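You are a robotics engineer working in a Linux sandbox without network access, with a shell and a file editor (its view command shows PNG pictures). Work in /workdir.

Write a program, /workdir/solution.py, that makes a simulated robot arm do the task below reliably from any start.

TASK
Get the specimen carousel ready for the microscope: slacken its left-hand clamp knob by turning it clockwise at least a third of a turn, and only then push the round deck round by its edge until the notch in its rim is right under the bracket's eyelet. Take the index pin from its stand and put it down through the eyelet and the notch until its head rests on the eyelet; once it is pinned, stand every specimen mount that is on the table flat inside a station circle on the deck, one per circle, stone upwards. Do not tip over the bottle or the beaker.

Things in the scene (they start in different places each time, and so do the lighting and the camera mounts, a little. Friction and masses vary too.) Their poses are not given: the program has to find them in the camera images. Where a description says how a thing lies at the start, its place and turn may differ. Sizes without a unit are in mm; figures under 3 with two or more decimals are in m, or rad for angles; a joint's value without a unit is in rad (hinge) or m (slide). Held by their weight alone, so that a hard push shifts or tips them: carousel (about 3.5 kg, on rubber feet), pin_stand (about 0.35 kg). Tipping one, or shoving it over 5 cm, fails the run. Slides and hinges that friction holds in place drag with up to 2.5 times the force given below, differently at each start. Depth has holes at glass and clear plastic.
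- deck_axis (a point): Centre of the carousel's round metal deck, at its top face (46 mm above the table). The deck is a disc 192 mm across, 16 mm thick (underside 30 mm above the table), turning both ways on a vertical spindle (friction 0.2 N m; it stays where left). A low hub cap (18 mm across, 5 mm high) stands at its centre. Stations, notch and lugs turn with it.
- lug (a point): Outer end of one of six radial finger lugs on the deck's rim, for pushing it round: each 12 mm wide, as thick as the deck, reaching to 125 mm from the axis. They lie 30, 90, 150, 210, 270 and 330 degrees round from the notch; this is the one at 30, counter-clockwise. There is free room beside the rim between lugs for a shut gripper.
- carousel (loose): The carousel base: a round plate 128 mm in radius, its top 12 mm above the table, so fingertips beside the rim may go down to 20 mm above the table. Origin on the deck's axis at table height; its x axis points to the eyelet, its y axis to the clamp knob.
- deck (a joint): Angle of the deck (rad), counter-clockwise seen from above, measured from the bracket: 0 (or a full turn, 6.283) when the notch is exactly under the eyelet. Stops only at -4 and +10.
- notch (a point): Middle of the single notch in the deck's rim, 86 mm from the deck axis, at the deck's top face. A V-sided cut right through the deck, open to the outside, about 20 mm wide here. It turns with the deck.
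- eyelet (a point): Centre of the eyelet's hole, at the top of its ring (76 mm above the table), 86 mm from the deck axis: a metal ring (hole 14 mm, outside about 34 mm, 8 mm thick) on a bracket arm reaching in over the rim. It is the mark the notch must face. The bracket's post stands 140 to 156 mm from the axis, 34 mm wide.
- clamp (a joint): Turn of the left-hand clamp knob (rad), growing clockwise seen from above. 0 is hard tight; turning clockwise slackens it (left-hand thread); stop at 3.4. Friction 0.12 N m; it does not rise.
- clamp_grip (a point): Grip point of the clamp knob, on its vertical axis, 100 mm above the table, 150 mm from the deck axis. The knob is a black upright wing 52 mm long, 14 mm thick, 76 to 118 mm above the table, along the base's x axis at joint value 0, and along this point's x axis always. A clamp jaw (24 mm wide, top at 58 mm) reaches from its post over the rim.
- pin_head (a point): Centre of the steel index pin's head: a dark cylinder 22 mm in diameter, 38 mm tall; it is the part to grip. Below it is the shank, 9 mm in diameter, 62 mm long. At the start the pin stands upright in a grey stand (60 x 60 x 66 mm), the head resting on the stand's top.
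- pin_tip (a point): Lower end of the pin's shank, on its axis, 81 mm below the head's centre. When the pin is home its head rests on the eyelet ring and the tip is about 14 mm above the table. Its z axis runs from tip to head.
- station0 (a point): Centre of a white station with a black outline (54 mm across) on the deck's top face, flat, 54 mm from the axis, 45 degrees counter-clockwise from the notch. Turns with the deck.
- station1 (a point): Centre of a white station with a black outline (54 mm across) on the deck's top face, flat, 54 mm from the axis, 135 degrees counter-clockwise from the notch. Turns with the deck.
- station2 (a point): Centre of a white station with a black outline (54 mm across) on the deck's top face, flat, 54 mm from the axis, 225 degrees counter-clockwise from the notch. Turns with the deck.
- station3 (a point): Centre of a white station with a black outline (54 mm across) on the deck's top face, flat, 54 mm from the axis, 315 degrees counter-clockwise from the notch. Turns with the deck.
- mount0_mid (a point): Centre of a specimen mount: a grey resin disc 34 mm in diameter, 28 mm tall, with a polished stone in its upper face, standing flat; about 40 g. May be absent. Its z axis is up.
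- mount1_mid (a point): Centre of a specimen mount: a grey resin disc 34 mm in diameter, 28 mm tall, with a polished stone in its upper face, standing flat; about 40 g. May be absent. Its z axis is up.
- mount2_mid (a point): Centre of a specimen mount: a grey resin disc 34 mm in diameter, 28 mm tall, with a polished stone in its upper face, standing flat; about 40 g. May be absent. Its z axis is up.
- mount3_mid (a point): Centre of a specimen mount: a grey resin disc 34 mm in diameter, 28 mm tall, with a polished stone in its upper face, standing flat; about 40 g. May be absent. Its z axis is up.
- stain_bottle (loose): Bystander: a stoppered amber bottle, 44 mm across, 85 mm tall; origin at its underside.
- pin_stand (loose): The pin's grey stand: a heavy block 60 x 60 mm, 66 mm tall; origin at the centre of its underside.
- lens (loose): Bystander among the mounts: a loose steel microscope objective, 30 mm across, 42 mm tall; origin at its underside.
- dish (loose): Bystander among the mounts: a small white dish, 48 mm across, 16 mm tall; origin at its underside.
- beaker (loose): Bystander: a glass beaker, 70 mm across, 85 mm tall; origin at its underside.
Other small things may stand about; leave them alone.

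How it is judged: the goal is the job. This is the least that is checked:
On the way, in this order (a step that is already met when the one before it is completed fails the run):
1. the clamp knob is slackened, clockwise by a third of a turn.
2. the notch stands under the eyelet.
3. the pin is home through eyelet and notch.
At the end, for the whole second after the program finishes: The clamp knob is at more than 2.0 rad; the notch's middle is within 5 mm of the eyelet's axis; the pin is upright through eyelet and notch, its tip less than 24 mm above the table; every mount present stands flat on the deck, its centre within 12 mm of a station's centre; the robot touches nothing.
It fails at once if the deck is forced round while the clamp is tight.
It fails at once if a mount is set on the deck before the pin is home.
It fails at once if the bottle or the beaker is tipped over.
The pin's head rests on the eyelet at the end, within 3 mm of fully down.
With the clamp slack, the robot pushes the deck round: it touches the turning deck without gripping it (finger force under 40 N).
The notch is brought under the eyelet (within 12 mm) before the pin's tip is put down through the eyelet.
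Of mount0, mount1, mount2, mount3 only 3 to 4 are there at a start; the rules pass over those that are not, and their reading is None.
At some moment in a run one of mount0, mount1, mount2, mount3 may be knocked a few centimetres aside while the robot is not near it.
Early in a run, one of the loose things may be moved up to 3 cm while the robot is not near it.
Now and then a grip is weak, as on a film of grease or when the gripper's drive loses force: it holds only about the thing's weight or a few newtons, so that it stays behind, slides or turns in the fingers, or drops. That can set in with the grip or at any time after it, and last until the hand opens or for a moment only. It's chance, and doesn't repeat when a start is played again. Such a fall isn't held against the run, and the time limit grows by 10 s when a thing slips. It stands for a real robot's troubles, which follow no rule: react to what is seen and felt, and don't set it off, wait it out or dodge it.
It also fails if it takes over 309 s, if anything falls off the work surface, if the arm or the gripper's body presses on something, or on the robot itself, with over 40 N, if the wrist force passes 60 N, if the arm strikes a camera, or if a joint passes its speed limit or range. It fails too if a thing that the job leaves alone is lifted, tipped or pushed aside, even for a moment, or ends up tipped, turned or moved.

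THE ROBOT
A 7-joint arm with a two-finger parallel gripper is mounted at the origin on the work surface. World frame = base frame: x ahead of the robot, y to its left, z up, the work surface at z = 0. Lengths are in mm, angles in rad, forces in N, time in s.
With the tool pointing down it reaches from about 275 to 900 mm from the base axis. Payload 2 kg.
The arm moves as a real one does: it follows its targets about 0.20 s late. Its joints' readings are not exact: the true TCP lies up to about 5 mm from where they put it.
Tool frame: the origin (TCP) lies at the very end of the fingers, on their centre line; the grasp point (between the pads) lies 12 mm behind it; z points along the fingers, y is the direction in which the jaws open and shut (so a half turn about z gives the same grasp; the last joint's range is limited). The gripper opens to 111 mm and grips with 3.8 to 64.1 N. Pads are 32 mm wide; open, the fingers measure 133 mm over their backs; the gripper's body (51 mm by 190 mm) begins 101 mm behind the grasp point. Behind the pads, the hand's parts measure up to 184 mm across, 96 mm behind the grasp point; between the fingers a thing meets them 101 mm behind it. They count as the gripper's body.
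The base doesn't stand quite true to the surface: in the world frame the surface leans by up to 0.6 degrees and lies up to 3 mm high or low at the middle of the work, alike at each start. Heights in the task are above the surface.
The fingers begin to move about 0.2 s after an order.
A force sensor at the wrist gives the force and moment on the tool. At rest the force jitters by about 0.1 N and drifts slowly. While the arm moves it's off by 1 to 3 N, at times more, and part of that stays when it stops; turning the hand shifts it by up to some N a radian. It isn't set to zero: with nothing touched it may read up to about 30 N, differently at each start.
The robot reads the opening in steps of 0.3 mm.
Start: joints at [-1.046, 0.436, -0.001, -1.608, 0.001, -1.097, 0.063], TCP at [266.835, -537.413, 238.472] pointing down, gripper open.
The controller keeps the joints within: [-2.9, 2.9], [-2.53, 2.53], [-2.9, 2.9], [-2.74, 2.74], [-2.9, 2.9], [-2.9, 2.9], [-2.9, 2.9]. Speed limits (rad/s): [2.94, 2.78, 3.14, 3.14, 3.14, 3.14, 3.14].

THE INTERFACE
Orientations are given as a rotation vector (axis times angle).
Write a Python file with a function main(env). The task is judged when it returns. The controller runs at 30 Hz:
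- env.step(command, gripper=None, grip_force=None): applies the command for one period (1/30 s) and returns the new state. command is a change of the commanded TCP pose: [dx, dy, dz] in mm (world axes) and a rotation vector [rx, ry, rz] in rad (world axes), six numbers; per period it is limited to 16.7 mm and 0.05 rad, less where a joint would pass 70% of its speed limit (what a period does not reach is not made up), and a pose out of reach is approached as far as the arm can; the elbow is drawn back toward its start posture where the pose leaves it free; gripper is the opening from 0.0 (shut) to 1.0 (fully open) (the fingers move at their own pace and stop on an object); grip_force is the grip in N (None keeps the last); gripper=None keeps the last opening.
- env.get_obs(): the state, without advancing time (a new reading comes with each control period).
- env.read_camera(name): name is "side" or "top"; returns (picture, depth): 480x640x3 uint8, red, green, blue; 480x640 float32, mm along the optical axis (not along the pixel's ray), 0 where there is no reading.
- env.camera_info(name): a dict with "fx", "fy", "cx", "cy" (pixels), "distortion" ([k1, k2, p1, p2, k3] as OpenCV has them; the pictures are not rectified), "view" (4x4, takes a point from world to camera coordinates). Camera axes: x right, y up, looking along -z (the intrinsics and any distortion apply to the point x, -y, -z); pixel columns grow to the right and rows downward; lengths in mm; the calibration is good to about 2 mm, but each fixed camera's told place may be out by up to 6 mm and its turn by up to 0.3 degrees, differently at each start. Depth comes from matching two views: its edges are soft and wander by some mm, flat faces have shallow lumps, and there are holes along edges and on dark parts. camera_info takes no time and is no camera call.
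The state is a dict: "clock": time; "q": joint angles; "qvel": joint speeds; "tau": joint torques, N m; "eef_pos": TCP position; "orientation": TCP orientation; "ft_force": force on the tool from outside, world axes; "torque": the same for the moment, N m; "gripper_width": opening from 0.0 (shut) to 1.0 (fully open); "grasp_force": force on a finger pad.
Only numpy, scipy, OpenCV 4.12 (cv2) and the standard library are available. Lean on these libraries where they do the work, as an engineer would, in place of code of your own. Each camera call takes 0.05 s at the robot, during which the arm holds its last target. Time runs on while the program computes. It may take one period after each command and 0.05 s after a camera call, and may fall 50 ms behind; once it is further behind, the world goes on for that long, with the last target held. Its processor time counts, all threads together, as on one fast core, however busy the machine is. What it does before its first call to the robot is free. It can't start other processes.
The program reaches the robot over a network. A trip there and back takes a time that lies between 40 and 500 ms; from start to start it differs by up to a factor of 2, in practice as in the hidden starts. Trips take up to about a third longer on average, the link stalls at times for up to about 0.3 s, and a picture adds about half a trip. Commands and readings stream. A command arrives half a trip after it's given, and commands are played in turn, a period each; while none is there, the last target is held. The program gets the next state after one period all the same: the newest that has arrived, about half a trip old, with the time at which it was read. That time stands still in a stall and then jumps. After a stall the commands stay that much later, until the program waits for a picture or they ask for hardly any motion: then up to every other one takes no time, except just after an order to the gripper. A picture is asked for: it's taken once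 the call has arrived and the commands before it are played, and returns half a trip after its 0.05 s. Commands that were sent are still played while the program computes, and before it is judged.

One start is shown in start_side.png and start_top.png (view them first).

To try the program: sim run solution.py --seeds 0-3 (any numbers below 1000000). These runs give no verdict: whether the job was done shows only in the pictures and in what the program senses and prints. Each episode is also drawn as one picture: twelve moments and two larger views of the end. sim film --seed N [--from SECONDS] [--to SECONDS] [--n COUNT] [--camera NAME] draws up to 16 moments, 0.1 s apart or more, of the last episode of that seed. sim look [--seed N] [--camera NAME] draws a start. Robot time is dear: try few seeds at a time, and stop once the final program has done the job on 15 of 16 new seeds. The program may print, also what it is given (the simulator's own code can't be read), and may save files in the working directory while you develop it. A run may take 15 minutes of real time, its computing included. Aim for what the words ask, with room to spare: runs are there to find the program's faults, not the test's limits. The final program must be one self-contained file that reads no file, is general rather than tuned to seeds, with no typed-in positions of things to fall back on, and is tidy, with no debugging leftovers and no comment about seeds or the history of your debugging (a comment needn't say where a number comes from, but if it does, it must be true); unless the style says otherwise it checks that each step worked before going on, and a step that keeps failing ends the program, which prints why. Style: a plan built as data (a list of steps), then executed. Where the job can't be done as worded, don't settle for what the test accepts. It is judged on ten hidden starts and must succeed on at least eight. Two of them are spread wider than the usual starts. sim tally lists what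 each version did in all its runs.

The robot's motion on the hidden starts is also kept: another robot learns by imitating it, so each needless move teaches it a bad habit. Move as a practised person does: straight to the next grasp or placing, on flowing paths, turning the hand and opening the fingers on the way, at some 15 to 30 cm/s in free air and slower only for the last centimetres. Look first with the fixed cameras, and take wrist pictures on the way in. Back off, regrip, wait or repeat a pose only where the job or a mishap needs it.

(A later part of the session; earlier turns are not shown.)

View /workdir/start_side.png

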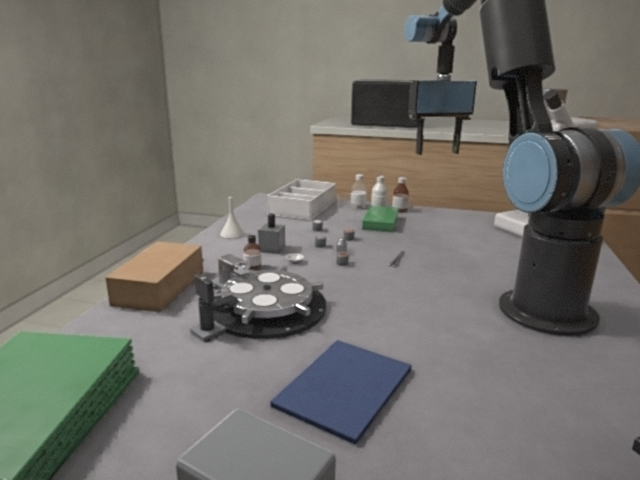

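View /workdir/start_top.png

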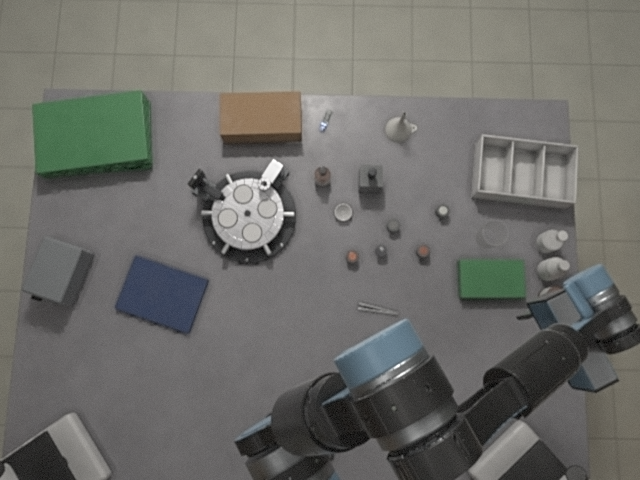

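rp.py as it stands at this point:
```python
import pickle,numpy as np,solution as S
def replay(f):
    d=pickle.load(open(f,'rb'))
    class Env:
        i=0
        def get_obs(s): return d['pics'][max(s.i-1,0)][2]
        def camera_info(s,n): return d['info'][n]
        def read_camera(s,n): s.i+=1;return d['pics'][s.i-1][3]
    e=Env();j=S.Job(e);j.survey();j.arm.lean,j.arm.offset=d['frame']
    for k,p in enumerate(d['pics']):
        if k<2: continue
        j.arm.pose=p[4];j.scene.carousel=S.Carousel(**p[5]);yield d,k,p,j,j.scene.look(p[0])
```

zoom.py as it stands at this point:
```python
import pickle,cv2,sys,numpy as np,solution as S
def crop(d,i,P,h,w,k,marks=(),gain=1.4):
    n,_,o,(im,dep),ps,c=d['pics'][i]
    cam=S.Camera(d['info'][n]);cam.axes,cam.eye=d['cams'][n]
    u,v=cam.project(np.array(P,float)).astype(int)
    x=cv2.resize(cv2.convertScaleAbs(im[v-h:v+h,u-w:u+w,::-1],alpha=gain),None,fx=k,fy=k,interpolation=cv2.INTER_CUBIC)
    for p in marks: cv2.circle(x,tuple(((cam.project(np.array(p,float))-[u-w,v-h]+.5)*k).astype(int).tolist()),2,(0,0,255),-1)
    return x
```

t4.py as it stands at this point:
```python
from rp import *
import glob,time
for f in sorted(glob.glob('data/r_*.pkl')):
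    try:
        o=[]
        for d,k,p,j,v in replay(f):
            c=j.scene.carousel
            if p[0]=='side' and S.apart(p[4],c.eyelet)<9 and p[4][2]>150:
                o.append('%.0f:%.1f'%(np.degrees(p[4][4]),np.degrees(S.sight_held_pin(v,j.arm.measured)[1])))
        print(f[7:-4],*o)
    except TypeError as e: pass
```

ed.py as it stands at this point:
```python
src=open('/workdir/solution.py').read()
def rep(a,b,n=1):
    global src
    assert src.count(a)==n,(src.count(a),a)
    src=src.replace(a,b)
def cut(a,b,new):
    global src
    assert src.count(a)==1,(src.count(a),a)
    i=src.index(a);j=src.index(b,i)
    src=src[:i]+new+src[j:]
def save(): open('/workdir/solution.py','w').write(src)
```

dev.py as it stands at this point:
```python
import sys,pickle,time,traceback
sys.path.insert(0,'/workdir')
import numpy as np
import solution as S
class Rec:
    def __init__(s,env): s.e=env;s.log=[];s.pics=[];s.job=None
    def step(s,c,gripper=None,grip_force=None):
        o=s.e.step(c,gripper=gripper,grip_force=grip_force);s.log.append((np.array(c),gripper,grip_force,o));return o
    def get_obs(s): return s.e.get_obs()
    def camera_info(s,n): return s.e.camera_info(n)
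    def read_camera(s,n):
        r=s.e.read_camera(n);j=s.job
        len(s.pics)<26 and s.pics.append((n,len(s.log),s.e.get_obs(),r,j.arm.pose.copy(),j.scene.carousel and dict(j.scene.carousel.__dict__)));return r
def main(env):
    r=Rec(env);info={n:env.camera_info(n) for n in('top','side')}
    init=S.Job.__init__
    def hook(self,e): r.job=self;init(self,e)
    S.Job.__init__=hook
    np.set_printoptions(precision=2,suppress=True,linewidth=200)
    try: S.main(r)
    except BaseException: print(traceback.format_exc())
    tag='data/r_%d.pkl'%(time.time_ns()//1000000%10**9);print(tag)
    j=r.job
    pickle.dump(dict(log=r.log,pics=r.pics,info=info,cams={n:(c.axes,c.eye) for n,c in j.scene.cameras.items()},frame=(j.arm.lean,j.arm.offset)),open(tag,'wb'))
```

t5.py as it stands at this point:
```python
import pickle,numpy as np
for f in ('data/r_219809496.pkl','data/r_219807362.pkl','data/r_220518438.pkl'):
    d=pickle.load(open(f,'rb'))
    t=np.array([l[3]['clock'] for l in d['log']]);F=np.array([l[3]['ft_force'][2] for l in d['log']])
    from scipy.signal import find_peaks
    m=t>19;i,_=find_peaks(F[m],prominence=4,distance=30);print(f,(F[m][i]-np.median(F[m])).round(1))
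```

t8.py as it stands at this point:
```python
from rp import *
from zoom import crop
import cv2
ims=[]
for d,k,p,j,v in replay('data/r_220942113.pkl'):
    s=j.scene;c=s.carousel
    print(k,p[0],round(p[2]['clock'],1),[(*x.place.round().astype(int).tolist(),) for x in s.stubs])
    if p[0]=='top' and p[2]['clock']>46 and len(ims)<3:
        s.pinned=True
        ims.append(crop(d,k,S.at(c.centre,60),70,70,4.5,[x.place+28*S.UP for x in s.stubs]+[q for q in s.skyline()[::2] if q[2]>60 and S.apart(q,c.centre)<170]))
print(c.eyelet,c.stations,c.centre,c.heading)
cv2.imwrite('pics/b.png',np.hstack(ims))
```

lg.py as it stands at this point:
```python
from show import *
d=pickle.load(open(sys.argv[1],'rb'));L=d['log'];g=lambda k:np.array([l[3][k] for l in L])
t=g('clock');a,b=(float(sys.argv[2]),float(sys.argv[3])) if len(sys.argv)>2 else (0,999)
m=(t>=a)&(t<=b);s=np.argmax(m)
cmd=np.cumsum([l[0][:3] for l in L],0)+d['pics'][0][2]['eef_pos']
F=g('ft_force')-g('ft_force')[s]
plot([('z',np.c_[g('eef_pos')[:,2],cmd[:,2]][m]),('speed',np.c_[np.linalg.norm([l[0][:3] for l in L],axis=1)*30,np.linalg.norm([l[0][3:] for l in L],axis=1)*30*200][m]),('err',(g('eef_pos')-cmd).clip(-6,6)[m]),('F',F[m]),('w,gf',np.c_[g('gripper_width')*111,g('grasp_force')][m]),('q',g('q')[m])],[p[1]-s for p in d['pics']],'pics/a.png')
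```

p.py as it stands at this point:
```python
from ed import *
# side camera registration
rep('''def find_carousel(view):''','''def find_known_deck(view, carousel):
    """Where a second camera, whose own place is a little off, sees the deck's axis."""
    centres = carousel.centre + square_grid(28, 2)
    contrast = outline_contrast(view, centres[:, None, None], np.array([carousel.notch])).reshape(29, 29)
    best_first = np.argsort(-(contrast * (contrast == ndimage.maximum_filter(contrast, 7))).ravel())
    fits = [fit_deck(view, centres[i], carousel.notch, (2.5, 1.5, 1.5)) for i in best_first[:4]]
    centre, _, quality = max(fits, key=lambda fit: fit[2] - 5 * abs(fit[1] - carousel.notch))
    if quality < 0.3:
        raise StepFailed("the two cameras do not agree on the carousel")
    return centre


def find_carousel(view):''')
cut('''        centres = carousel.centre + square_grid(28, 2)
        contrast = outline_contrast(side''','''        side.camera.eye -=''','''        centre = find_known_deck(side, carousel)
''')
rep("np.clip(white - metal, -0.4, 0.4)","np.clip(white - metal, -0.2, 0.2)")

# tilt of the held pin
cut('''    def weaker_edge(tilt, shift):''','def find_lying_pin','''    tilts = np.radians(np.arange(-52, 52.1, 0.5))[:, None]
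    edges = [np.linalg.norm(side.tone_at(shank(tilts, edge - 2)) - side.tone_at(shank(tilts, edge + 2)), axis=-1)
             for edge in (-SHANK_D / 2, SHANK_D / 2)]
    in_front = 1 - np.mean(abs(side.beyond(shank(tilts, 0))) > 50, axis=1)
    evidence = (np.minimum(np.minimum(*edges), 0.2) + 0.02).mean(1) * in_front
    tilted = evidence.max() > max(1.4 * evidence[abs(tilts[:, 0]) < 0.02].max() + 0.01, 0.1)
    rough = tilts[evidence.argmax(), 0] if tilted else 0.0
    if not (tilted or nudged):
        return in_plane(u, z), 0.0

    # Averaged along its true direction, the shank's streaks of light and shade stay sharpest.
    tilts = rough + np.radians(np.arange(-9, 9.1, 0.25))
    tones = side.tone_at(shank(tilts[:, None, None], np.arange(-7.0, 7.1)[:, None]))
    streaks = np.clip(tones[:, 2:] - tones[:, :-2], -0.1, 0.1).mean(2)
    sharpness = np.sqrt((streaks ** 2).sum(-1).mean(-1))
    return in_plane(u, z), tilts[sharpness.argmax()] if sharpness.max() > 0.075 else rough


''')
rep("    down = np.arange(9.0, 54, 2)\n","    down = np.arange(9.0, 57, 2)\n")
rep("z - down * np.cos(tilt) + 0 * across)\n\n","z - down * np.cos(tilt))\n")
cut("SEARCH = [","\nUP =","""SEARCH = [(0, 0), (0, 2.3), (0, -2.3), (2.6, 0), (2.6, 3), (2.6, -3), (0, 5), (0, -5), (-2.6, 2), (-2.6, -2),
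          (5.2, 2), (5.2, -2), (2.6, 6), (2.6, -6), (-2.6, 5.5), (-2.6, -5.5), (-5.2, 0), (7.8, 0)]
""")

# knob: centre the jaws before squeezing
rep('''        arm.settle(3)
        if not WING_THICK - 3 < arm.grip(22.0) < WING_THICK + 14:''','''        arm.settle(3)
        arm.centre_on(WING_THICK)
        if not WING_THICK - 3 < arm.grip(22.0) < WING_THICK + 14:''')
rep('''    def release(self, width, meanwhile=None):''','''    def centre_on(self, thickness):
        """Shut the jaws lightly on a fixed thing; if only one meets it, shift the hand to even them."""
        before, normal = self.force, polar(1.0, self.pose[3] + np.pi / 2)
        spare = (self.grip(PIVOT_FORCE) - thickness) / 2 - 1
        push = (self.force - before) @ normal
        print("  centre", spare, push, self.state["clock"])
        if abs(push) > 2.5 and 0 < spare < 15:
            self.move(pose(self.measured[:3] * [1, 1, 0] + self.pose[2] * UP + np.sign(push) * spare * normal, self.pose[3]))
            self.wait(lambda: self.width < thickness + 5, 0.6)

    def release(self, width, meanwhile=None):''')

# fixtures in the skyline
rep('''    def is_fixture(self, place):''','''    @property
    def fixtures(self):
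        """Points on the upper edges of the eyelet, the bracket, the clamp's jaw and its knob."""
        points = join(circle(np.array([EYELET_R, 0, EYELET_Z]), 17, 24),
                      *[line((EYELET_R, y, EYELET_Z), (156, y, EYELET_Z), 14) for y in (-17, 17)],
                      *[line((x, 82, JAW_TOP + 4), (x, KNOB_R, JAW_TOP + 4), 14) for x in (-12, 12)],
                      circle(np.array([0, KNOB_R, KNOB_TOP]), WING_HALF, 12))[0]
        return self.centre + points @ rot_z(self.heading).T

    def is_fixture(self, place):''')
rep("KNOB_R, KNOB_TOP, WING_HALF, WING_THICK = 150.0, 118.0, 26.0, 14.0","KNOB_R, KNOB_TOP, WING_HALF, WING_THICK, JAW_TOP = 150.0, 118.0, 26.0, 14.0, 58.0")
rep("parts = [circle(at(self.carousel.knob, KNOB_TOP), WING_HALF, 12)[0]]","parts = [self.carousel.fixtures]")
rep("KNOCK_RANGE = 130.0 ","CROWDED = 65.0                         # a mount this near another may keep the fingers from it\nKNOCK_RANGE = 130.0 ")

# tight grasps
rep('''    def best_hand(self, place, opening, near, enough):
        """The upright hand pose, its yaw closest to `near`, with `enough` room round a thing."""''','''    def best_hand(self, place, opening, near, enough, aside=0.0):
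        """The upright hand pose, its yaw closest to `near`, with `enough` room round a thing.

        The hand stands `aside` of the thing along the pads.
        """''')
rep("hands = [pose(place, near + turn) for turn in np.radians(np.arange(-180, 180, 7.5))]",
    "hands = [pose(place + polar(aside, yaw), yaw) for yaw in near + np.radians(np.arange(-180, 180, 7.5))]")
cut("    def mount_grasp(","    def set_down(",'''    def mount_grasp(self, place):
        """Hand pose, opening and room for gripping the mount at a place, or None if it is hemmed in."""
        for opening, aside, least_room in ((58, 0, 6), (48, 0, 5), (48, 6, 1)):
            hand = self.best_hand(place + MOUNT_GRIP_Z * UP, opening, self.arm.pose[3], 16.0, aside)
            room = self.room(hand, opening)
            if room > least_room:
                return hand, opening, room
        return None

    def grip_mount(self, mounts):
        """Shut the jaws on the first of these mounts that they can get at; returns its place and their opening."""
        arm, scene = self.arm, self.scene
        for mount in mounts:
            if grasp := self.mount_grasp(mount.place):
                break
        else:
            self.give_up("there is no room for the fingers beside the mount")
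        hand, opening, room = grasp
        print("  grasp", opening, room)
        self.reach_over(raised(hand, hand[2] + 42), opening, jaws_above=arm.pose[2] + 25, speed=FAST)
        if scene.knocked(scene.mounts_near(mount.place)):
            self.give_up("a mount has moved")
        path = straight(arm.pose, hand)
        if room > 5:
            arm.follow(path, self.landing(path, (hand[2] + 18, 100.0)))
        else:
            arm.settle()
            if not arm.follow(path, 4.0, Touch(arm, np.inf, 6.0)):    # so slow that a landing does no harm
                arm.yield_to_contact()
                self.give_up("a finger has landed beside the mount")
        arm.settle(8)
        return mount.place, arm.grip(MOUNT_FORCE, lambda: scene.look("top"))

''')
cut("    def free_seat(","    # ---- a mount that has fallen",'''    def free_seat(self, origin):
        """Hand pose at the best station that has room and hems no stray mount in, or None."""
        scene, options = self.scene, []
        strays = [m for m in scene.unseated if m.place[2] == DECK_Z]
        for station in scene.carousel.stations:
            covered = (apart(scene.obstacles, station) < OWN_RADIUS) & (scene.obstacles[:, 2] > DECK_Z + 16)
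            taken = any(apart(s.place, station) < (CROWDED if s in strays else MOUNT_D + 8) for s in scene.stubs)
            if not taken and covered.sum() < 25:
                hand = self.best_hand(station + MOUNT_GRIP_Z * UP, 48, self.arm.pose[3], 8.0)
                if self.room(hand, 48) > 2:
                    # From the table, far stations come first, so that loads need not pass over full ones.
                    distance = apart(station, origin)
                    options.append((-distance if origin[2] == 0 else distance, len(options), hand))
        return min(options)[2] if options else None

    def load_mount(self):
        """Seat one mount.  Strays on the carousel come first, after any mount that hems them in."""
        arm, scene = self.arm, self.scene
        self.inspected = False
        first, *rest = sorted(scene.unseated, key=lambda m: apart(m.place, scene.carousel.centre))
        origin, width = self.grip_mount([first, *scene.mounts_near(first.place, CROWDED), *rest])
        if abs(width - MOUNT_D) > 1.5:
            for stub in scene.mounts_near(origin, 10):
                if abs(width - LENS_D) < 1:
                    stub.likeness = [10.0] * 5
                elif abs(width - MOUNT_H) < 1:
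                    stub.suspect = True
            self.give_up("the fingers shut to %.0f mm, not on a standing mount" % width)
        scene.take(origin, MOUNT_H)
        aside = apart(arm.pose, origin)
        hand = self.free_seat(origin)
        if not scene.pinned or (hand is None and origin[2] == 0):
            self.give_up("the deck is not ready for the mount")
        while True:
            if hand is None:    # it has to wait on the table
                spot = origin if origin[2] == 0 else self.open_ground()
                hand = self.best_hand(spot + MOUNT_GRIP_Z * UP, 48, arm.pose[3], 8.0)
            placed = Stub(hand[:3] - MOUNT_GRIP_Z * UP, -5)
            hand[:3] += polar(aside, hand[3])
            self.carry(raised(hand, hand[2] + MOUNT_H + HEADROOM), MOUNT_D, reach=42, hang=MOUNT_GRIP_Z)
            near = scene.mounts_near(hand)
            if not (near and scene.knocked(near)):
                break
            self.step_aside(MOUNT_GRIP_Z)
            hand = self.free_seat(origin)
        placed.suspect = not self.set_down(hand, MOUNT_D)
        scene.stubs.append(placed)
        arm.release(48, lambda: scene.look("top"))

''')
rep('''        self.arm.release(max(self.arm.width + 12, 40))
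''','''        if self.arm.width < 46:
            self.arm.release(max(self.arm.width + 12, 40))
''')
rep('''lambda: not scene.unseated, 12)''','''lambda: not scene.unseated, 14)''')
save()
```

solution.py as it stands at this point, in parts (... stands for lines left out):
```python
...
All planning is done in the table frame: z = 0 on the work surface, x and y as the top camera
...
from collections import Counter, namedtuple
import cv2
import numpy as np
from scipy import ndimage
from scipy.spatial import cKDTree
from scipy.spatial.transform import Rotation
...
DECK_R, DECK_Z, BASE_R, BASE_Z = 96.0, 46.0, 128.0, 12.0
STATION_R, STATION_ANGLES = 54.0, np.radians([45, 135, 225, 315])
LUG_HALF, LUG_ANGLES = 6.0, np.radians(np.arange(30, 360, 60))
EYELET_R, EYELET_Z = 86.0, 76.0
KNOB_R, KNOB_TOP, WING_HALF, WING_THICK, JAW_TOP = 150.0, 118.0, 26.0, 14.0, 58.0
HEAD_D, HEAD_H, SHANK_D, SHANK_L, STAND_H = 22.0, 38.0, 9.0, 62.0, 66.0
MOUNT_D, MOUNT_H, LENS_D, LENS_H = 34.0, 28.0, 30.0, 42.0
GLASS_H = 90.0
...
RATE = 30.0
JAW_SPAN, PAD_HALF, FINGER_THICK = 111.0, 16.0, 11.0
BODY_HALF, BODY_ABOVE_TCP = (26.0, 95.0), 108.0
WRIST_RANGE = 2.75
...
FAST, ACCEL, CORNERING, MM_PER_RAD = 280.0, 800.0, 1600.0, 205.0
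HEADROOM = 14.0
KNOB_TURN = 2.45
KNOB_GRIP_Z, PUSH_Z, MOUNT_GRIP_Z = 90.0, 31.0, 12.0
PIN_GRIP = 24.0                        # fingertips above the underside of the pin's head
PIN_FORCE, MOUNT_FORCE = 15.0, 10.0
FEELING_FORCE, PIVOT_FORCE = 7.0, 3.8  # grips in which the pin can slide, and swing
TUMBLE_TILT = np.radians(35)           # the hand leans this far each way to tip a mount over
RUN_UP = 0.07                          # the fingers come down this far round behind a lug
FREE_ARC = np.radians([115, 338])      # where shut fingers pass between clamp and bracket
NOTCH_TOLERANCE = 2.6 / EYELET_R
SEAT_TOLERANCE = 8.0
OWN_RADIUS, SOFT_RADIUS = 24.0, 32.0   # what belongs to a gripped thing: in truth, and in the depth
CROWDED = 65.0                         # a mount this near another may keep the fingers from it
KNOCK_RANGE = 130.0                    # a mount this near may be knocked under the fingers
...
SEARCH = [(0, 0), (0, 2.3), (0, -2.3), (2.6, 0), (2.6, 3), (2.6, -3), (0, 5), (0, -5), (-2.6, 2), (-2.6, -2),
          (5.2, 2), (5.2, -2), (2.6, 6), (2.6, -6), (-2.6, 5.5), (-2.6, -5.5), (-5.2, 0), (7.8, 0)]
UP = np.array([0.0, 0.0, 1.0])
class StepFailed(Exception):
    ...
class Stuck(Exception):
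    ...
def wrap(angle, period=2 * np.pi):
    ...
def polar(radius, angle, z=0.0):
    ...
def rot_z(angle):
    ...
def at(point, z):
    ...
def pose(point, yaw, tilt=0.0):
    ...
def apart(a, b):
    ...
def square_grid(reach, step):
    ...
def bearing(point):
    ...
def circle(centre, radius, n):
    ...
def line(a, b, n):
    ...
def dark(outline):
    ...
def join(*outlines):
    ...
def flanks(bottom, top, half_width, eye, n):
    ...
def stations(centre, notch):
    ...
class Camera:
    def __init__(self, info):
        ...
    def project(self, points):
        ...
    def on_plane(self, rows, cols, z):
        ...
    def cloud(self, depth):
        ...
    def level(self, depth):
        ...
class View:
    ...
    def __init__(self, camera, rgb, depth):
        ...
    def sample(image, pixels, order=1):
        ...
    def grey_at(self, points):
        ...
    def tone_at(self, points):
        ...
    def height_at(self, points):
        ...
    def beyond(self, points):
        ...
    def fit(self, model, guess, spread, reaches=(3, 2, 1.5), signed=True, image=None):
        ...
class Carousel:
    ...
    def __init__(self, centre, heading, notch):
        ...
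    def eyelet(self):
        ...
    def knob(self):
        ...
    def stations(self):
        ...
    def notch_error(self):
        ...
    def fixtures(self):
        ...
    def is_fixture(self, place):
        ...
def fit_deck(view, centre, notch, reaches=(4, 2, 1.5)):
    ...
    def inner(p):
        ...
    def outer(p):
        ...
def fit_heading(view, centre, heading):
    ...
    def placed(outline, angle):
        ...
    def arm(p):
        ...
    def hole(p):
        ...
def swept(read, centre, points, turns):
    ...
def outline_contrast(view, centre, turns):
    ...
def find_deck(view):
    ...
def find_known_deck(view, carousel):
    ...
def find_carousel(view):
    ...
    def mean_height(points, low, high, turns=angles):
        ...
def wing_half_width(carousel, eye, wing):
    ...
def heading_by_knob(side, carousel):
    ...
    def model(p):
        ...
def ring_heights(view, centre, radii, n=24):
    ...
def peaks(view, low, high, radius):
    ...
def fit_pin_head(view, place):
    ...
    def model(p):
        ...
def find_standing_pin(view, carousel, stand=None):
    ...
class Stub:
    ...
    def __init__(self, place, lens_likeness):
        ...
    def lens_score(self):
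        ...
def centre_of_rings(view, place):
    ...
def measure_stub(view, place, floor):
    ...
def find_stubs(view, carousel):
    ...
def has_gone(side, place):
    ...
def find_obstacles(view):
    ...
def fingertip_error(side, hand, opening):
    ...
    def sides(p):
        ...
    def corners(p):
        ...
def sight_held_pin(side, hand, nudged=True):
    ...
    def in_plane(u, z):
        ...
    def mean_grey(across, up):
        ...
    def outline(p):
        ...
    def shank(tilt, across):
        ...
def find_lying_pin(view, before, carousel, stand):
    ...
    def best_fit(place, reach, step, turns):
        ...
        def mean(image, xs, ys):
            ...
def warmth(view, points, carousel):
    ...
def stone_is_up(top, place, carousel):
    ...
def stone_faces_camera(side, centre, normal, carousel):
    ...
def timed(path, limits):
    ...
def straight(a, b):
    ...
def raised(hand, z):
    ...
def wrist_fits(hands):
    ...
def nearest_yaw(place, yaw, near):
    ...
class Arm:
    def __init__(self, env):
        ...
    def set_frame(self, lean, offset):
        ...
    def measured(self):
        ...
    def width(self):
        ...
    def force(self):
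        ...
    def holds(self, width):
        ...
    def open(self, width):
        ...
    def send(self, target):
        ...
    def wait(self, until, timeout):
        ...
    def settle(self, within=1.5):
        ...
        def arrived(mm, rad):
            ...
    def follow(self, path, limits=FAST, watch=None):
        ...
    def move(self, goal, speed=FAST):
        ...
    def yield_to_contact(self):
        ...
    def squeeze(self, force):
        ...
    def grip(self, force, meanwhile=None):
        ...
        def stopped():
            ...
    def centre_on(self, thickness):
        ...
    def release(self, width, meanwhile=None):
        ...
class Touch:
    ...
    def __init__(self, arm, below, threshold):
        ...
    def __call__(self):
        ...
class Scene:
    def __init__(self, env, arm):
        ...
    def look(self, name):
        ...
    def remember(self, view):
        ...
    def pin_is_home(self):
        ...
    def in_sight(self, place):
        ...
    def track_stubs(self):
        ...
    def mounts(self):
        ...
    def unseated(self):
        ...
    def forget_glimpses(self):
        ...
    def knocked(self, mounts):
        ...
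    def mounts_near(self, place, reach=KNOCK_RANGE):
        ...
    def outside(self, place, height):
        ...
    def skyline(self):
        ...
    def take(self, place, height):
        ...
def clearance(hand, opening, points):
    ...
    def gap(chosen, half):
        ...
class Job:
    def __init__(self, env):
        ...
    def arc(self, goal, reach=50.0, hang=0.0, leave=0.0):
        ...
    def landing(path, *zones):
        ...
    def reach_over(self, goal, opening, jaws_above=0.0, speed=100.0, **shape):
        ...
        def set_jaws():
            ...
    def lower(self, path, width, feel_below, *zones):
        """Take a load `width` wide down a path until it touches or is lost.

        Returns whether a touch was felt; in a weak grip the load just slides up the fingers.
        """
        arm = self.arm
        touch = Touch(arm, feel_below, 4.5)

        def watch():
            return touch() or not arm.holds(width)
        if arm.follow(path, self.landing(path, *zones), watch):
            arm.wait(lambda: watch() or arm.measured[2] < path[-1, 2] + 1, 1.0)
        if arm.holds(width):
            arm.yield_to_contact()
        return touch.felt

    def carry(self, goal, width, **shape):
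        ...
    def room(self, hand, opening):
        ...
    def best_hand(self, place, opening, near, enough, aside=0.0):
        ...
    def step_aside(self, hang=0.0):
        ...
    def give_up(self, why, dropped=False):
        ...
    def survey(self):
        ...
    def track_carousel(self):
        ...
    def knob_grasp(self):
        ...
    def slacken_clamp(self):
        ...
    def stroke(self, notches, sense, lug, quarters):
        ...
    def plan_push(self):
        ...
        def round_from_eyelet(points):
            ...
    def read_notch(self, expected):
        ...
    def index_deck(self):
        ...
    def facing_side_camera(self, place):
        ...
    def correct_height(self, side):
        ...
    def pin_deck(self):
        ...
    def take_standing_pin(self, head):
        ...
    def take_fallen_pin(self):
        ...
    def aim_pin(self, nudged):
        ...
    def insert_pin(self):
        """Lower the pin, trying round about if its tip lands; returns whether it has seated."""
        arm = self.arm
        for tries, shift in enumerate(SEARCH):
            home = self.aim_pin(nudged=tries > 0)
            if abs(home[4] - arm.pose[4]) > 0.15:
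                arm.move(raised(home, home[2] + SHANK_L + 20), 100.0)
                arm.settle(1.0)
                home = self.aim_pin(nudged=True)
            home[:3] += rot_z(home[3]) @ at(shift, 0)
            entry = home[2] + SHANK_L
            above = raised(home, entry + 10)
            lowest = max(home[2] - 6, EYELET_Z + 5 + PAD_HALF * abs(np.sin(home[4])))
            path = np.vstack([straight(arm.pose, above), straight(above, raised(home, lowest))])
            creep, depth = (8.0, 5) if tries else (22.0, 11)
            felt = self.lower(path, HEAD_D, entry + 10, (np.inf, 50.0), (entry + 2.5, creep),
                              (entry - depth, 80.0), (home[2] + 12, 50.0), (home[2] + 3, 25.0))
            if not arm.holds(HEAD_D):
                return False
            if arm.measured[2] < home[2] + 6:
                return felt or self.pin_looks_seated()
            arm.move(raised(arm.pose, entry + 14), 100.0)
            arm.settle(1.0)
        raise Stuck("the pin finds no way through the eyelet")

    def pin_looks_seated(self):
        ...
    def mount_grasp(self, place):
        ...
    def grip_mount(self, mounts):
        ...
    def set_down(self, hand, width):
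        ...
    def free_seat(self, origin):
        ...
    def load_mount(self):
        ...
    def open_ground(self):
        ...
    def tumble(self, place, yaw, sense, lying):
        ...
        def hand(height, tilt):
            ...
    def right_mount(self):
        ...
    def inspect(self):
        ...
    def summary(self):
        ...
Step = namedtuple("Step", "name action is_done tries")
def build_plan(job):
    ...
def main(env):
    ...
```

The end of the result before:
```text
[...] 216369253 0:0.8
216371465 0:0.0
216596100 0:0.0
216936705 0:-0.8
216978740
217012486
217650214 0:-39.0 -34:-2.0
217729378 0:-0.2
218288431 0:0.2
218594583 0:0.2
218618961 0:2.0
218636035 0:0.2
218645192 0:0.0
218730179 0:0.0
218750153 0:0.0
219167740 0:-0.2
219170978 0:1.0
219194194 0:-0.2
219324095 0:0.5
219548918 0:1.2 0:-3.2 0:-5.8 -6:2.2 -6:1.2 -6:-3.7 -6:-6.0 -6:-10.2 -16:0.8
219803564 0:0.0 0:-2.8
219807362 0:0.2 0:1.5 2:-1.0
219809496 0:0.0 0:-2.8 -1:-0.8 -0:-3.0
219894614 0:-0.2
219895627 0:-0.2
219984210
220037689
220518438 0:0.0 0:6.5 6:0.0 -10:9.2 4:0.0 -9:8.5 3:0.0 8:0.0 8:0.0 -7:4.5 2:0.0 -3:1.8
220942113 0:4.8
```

```bash
cd /workdir && cat > t4.py <<'E'
from rp import *
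from zoom import crop
import cv2,glob,io,contextlib
np.set_printoptions(linewidth=200,precision=1,suppress=True)
ims=[]
def radon(side,bg,hand,und,t0,mode):
    along=S.polar(1.0,hand[3])
    tilts=t0+np.radians(np.arange(-14,14.01,.25));T=tilts[:,None,None];a=np.arange(-7.,7.1,1)[:,None];down=np.arange(9.,57,2)
    P=und+(a+down*np.sin(T))[...,None]*along-(down*np.cos(T)+0*a)[...,None]*S.UP
    t=side.tone_at(P);g=np.clip(t[:,2:]-t[:,:-2],-.1,.1)
    b=bg.grey_at(P);b=b[:,2:]-b[:,:-2]
    if mode: g=g*(abs(b)<mode)[...,None]
    m=g.mean(2) ; E=np.sqrt((m**2).sum(-1).mean(-1))
    return np.degrees(tilts[E.argmax()]),E.max()*100,E.max()/np.median(E)
for f in ['data/r_216364680.pkl','data/r_216596100.pkl','data/r_218594583.pkl','data/r_218618961.pkl','data/r_218645192.pkl','data/r_219194194.pkl','data/r_220518438.pkl','data/r_220942113.pkl']:
        for d,k,p,j,v in replay(f):
            c=j.scene.carousel
            if p[0]=='side' and S.apart(p[4],c.eyelet)<9 and p[4][2]>150:
                h=j.arm.measured;bg=S.View(v.camera,*d['pics'][1][3])
                und=S.sight_held_pin(v,h,False)[0]
                R=[radon(v,bg,h,und,0,c) for c in (0,.06,.12)]
                print(len(ims),f[7:-4],k,'hand %.1f'%np.degrees(h[4]),*[np.array(x) for x in R])
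                a=S.polar(1.0,h[3]);t=np.radians(R[1][0])
                ims.append(crop(d,k,und-25*S.UP,28,14,6,[und+(x*np.sin(t))*a-x*np.cos(t)*S.UP for x in (0,66)],gain=2))
ims+=[ims[0]*0]*(-len(ims)%10)
cv2.imwrite('pics/a.png',np.vstack([np.hstack(ims[i:i+10]) for i in range(0,len(ims),10)]))
E
python t4.py
```

View /workdir/pics/a.png

```text
0 216364680 6 hand 0.0 [-0.2 13.7  1.3] [-0.2 13.7  1.3] [-0.2 13.7  1.3]
1 216596100 5 hand 0.0 [-6.2  6.3  1.1] [-6.   6.6  1.2] [-6.2  6.6  1.1]
2 218594583 5 hand 0.0 [0.2 8.6 1.4] [0.2 6.7 1.3] [0.2 8.  1.4]
3 218618961 5 hand 0.0 [ 2.  13.   1.4] [ 2.  13.   1.4] [ 2.  13.   1.4]
4 218645192 6 hand 0.0 [14.   6.5  1.6] [-8.2  4.   1.2] [14.   5.6  1.4]
5 219194194 6 hand 0.0 [-0.2 12.7  1.3] [-0.5 11.3  1.3] [-0.2 12.6  1.3]
6 220518438 6 hand 0.0 [-11.5   4.2   1.4] [-11.    3.7   1.5] [-11.    4.1   1.6]
7 220518438 7 hand 0.0 [-2.5  6.   1.4] [-2.5  6.   1.5] [-2.5  6.   1.5]
8 220518438 8 hand 5.5 [-14.    3.9   1.4] [-14.    3.9   2.5] [-14.    3.9   2. ]
9 220518438 9 hand -10.5 [ 9.2 10.6  2.1] [ 8.5 10.3  2.1] [ 8.8 10.6  2.1]
10 220518438 10 hand 4.5 [-14.    4.7   1.6] [-14.    4.7   2.1] [-14.    4.7   2.1]
11 220518438 11 hand -8.5 [ 8.5 10.2  1.8] [7.3 9.1 1.6] [7.  9.6 1.7]
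12 220518438 12 hand 3.0 [-1.   3.9  1.2] [-1.8  3.7  1.3] [-2.   3.8  1.3]
13 220518438 13 hand 8.5 [-14.    5.7   2.8] [-14.    5.7   4.6] [-14.    5.7   4.2]
14 220518438 14 hand 8.5 [14.   4.   1.6] [-4.8  2.8  1.4] [-5.2  2.8  1.3]
15 220518438 15 hand -6.5 [4.5 9.8 1.6] [4.2 9.8 1.6] [4.5 9.8 1.6]
16 220518438 16 hand 2.0 [-8.2  4.7  1.6] [-8.2  4.7  1.6] [-8.2  4.7  1.6]
17 220518438 17 hand -3.0 [ 1.8 10.2  1.8] [1.8 8.9 1.5] [2.  9.4 1.7]
18 220942113 5 hand 0.0 [4.8 7.6 1.3] [4.2 6.  1.6] [4.8 7.1 1.4]
```

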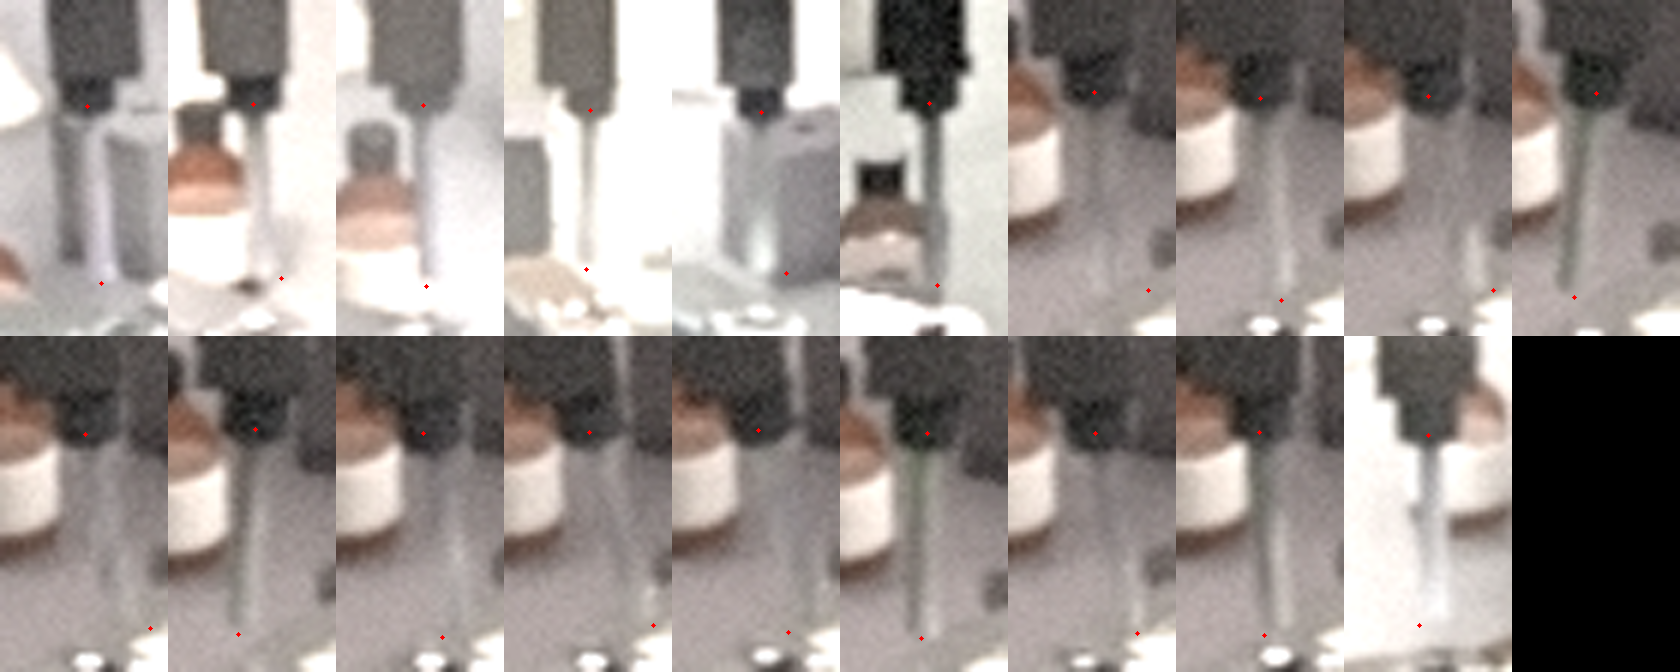

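```bash
cd /workdir && cat > p.py <<'E'
from ed import *
rep('''    rough = tilts[evidence.argmax(), 0] if tilted else 0.0
    if not (tilted or nudged):
        return in_plane(u, z), 0.0
''','''    rough = tilts[evidence.argmax(), 0] * tilted
    tilt = rough if abs(rough) > 0.35 else 0.0
''')
rep("    tilts = rough + np.radians(np.arange(-9, 9.1, 0.25))","    tilts = rough + np.radians(np.arange(-10, 10.1, 0.25))")
rep('''    return in_plane(u, z), tilts[sharpness.argmax()] if sharpness.max() > 0.075 else rough
''','''    if sharpness.max() > 0.085:    # the polished shank may well vanish against the background
        tilt = tilts[sharpness.argmax()]
    print("  head", u, z, np.degrees(rough), np.degrees(tilt), sharpness.max())
    return in_plane(u, z), tilt if nudged or abs(tilt) > 0.06 else 0.0
''')
rep("creep, depth = (8.0, 5) if tries else (22.0, 11)","creep, depth = (6.0, 5) if tries else (16.0, 9)")
rep("(entry + 2.5, creep)","(entry + 2, creep)")
rep("touch = Touch(arm, feel_below, 4.5)","touch = Touch(arm, feel_below, 4.0)")
save()
E
python p.py; for s in 102 103 106; do sim run dev.py --seeds $s > o$s.txt 2>&1 & done; wait; cat o102.txt o103.txt o106.txt | cut -c1-200; sim tally | tail -2
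```

```text
seed 102: ran (56.7 s, 0.54 s of it while the program computed)
  peaks (forces smoothed over 0.04 s; joint_speed as a share of its limit): {'wrist_N': 26.44, 'joint_speed': 0.42}
  printed:
      0.4 s  survey the table: done
      centre -1.0412844036697235 0.37869284440921014 6.025
      9.2 s  slacken the clamp: done
     14.8 s  push the notch under the eyelet: done
      head -3.317508982051918 -9.3100179482256 -0.0 -0.5 0.12709807
      head -4.921812582524697 -13.997158608519136 0.0 -1.75 0.11544865
      head -4.844589844481005 -13.967538211889936 0.0 1.0 0.120275274
     29.5 s  pin the deck: done
      grasp 58 27.23689660032253
     37.0 s  load a mount: done
      grasp 58 16.698227497475514
     45.4 s  load a mount: done
      grasp 58 46.21663067716441
     53.2 s  load a mount: done
     55.2 s  withdraw and inspect: done
    The carousel is ready: knob turned 2.43 rad, notch 0.3 mm off the eyelet, pin home, 3 mounts within 2.7 mm of centre.
    data/r_221287552.pkl
seed 102 drawn, picture: /workdir/pics/film_61_102.png
1 run
seed 103: ran (52.39 s, 0.62 s of it while the program computed)
  peaks (forces smoothed over 0.04 s; joint_speed as a share of its limit): {'wrist_N': 23.88, 'joint_speed': 0.5}
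  printed:
      0.5 s  survey the table: done
      centre 5.577981651376149 -7.707170016313413 5.6083
      9.9 s  slacken the clamp: done
     14.8 s  push the notch under the eyelet: done
      head -2.891948967423341 -19.295046076344754 7.499999999999999 -1.7500000000000009 0.09603674
     23.7 s  pin the deck: done
      grasp 58 25.28738079816259
     31.0 s  load a mount: done
      grasp 58 30.939695045385704
     39.9 s  load a mount: done
      grasp 58 17.46254760143571
     48.9 s  load a mount: done
     50.9 s  withdraw and inspect: done
    The carousel is ready: knob turned 2.43 rad, notch 0.8 mm off the eyelet, pin home, 3 mounts within 1.2 mm of centre.
    data/r_221283805.pkl
seed 103 drawn, picture: /workdir/pics/film_62_103.png
1 run
seed 106: ran (69.63 s, 0.51 s of it while the program computed)
  peaks (forces smoothed over 0.04 s; joint_speed as a share of its limit): {'wrist_N': 26.97, 'joint_speed': 0.4}
  printed:
      0.6 s  survey the table: done
      centre 0.48623853211009305 7.620000467182622 6.05
      9.4 s  slacken the clamp: done
     13.6 s  push the notch under the eyelet: done
      head 5.49966945857951 -19.532451858965814 0.0 2.5 0.11265021
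     23.6 s  pin the deck: done
      grasp 58 11.675368424540409
     30.5 s  load a mount: done
      grasp 58 50.62867476211038
     39.0 s  load a mount: done
      grasp 58 20.189353291043
     47.6 s  load a mount: done
      grasp 58 7.950523781065542
     54.1 s  load a mount: done
      grasp 58 11.419800635099104
     60.8 s  load a mount: the fingers shut to 14 mm, not on a standing mount
      grasp 58 22.419666594632773
     66.3 s  load a mount: done
     68.1 s  withdraw and inspect: done
    The carousel is ready: knob turned 2.43 rad, notch 0.3 mm off the eyelet, pin home, 3 mounts within 3.8 mm of centre.
    data/r_221304129.pkl
seed 106 drawn, picture: /workdir/pics/film_63_106.png
1 run
version 21, solution.py: 8 runs, on seeds 100-107; peak wrist force 69 N, highest fall 0 mm, largest shift of a thing to be left alone 3 mm
The program as it stands hasn't run.
```

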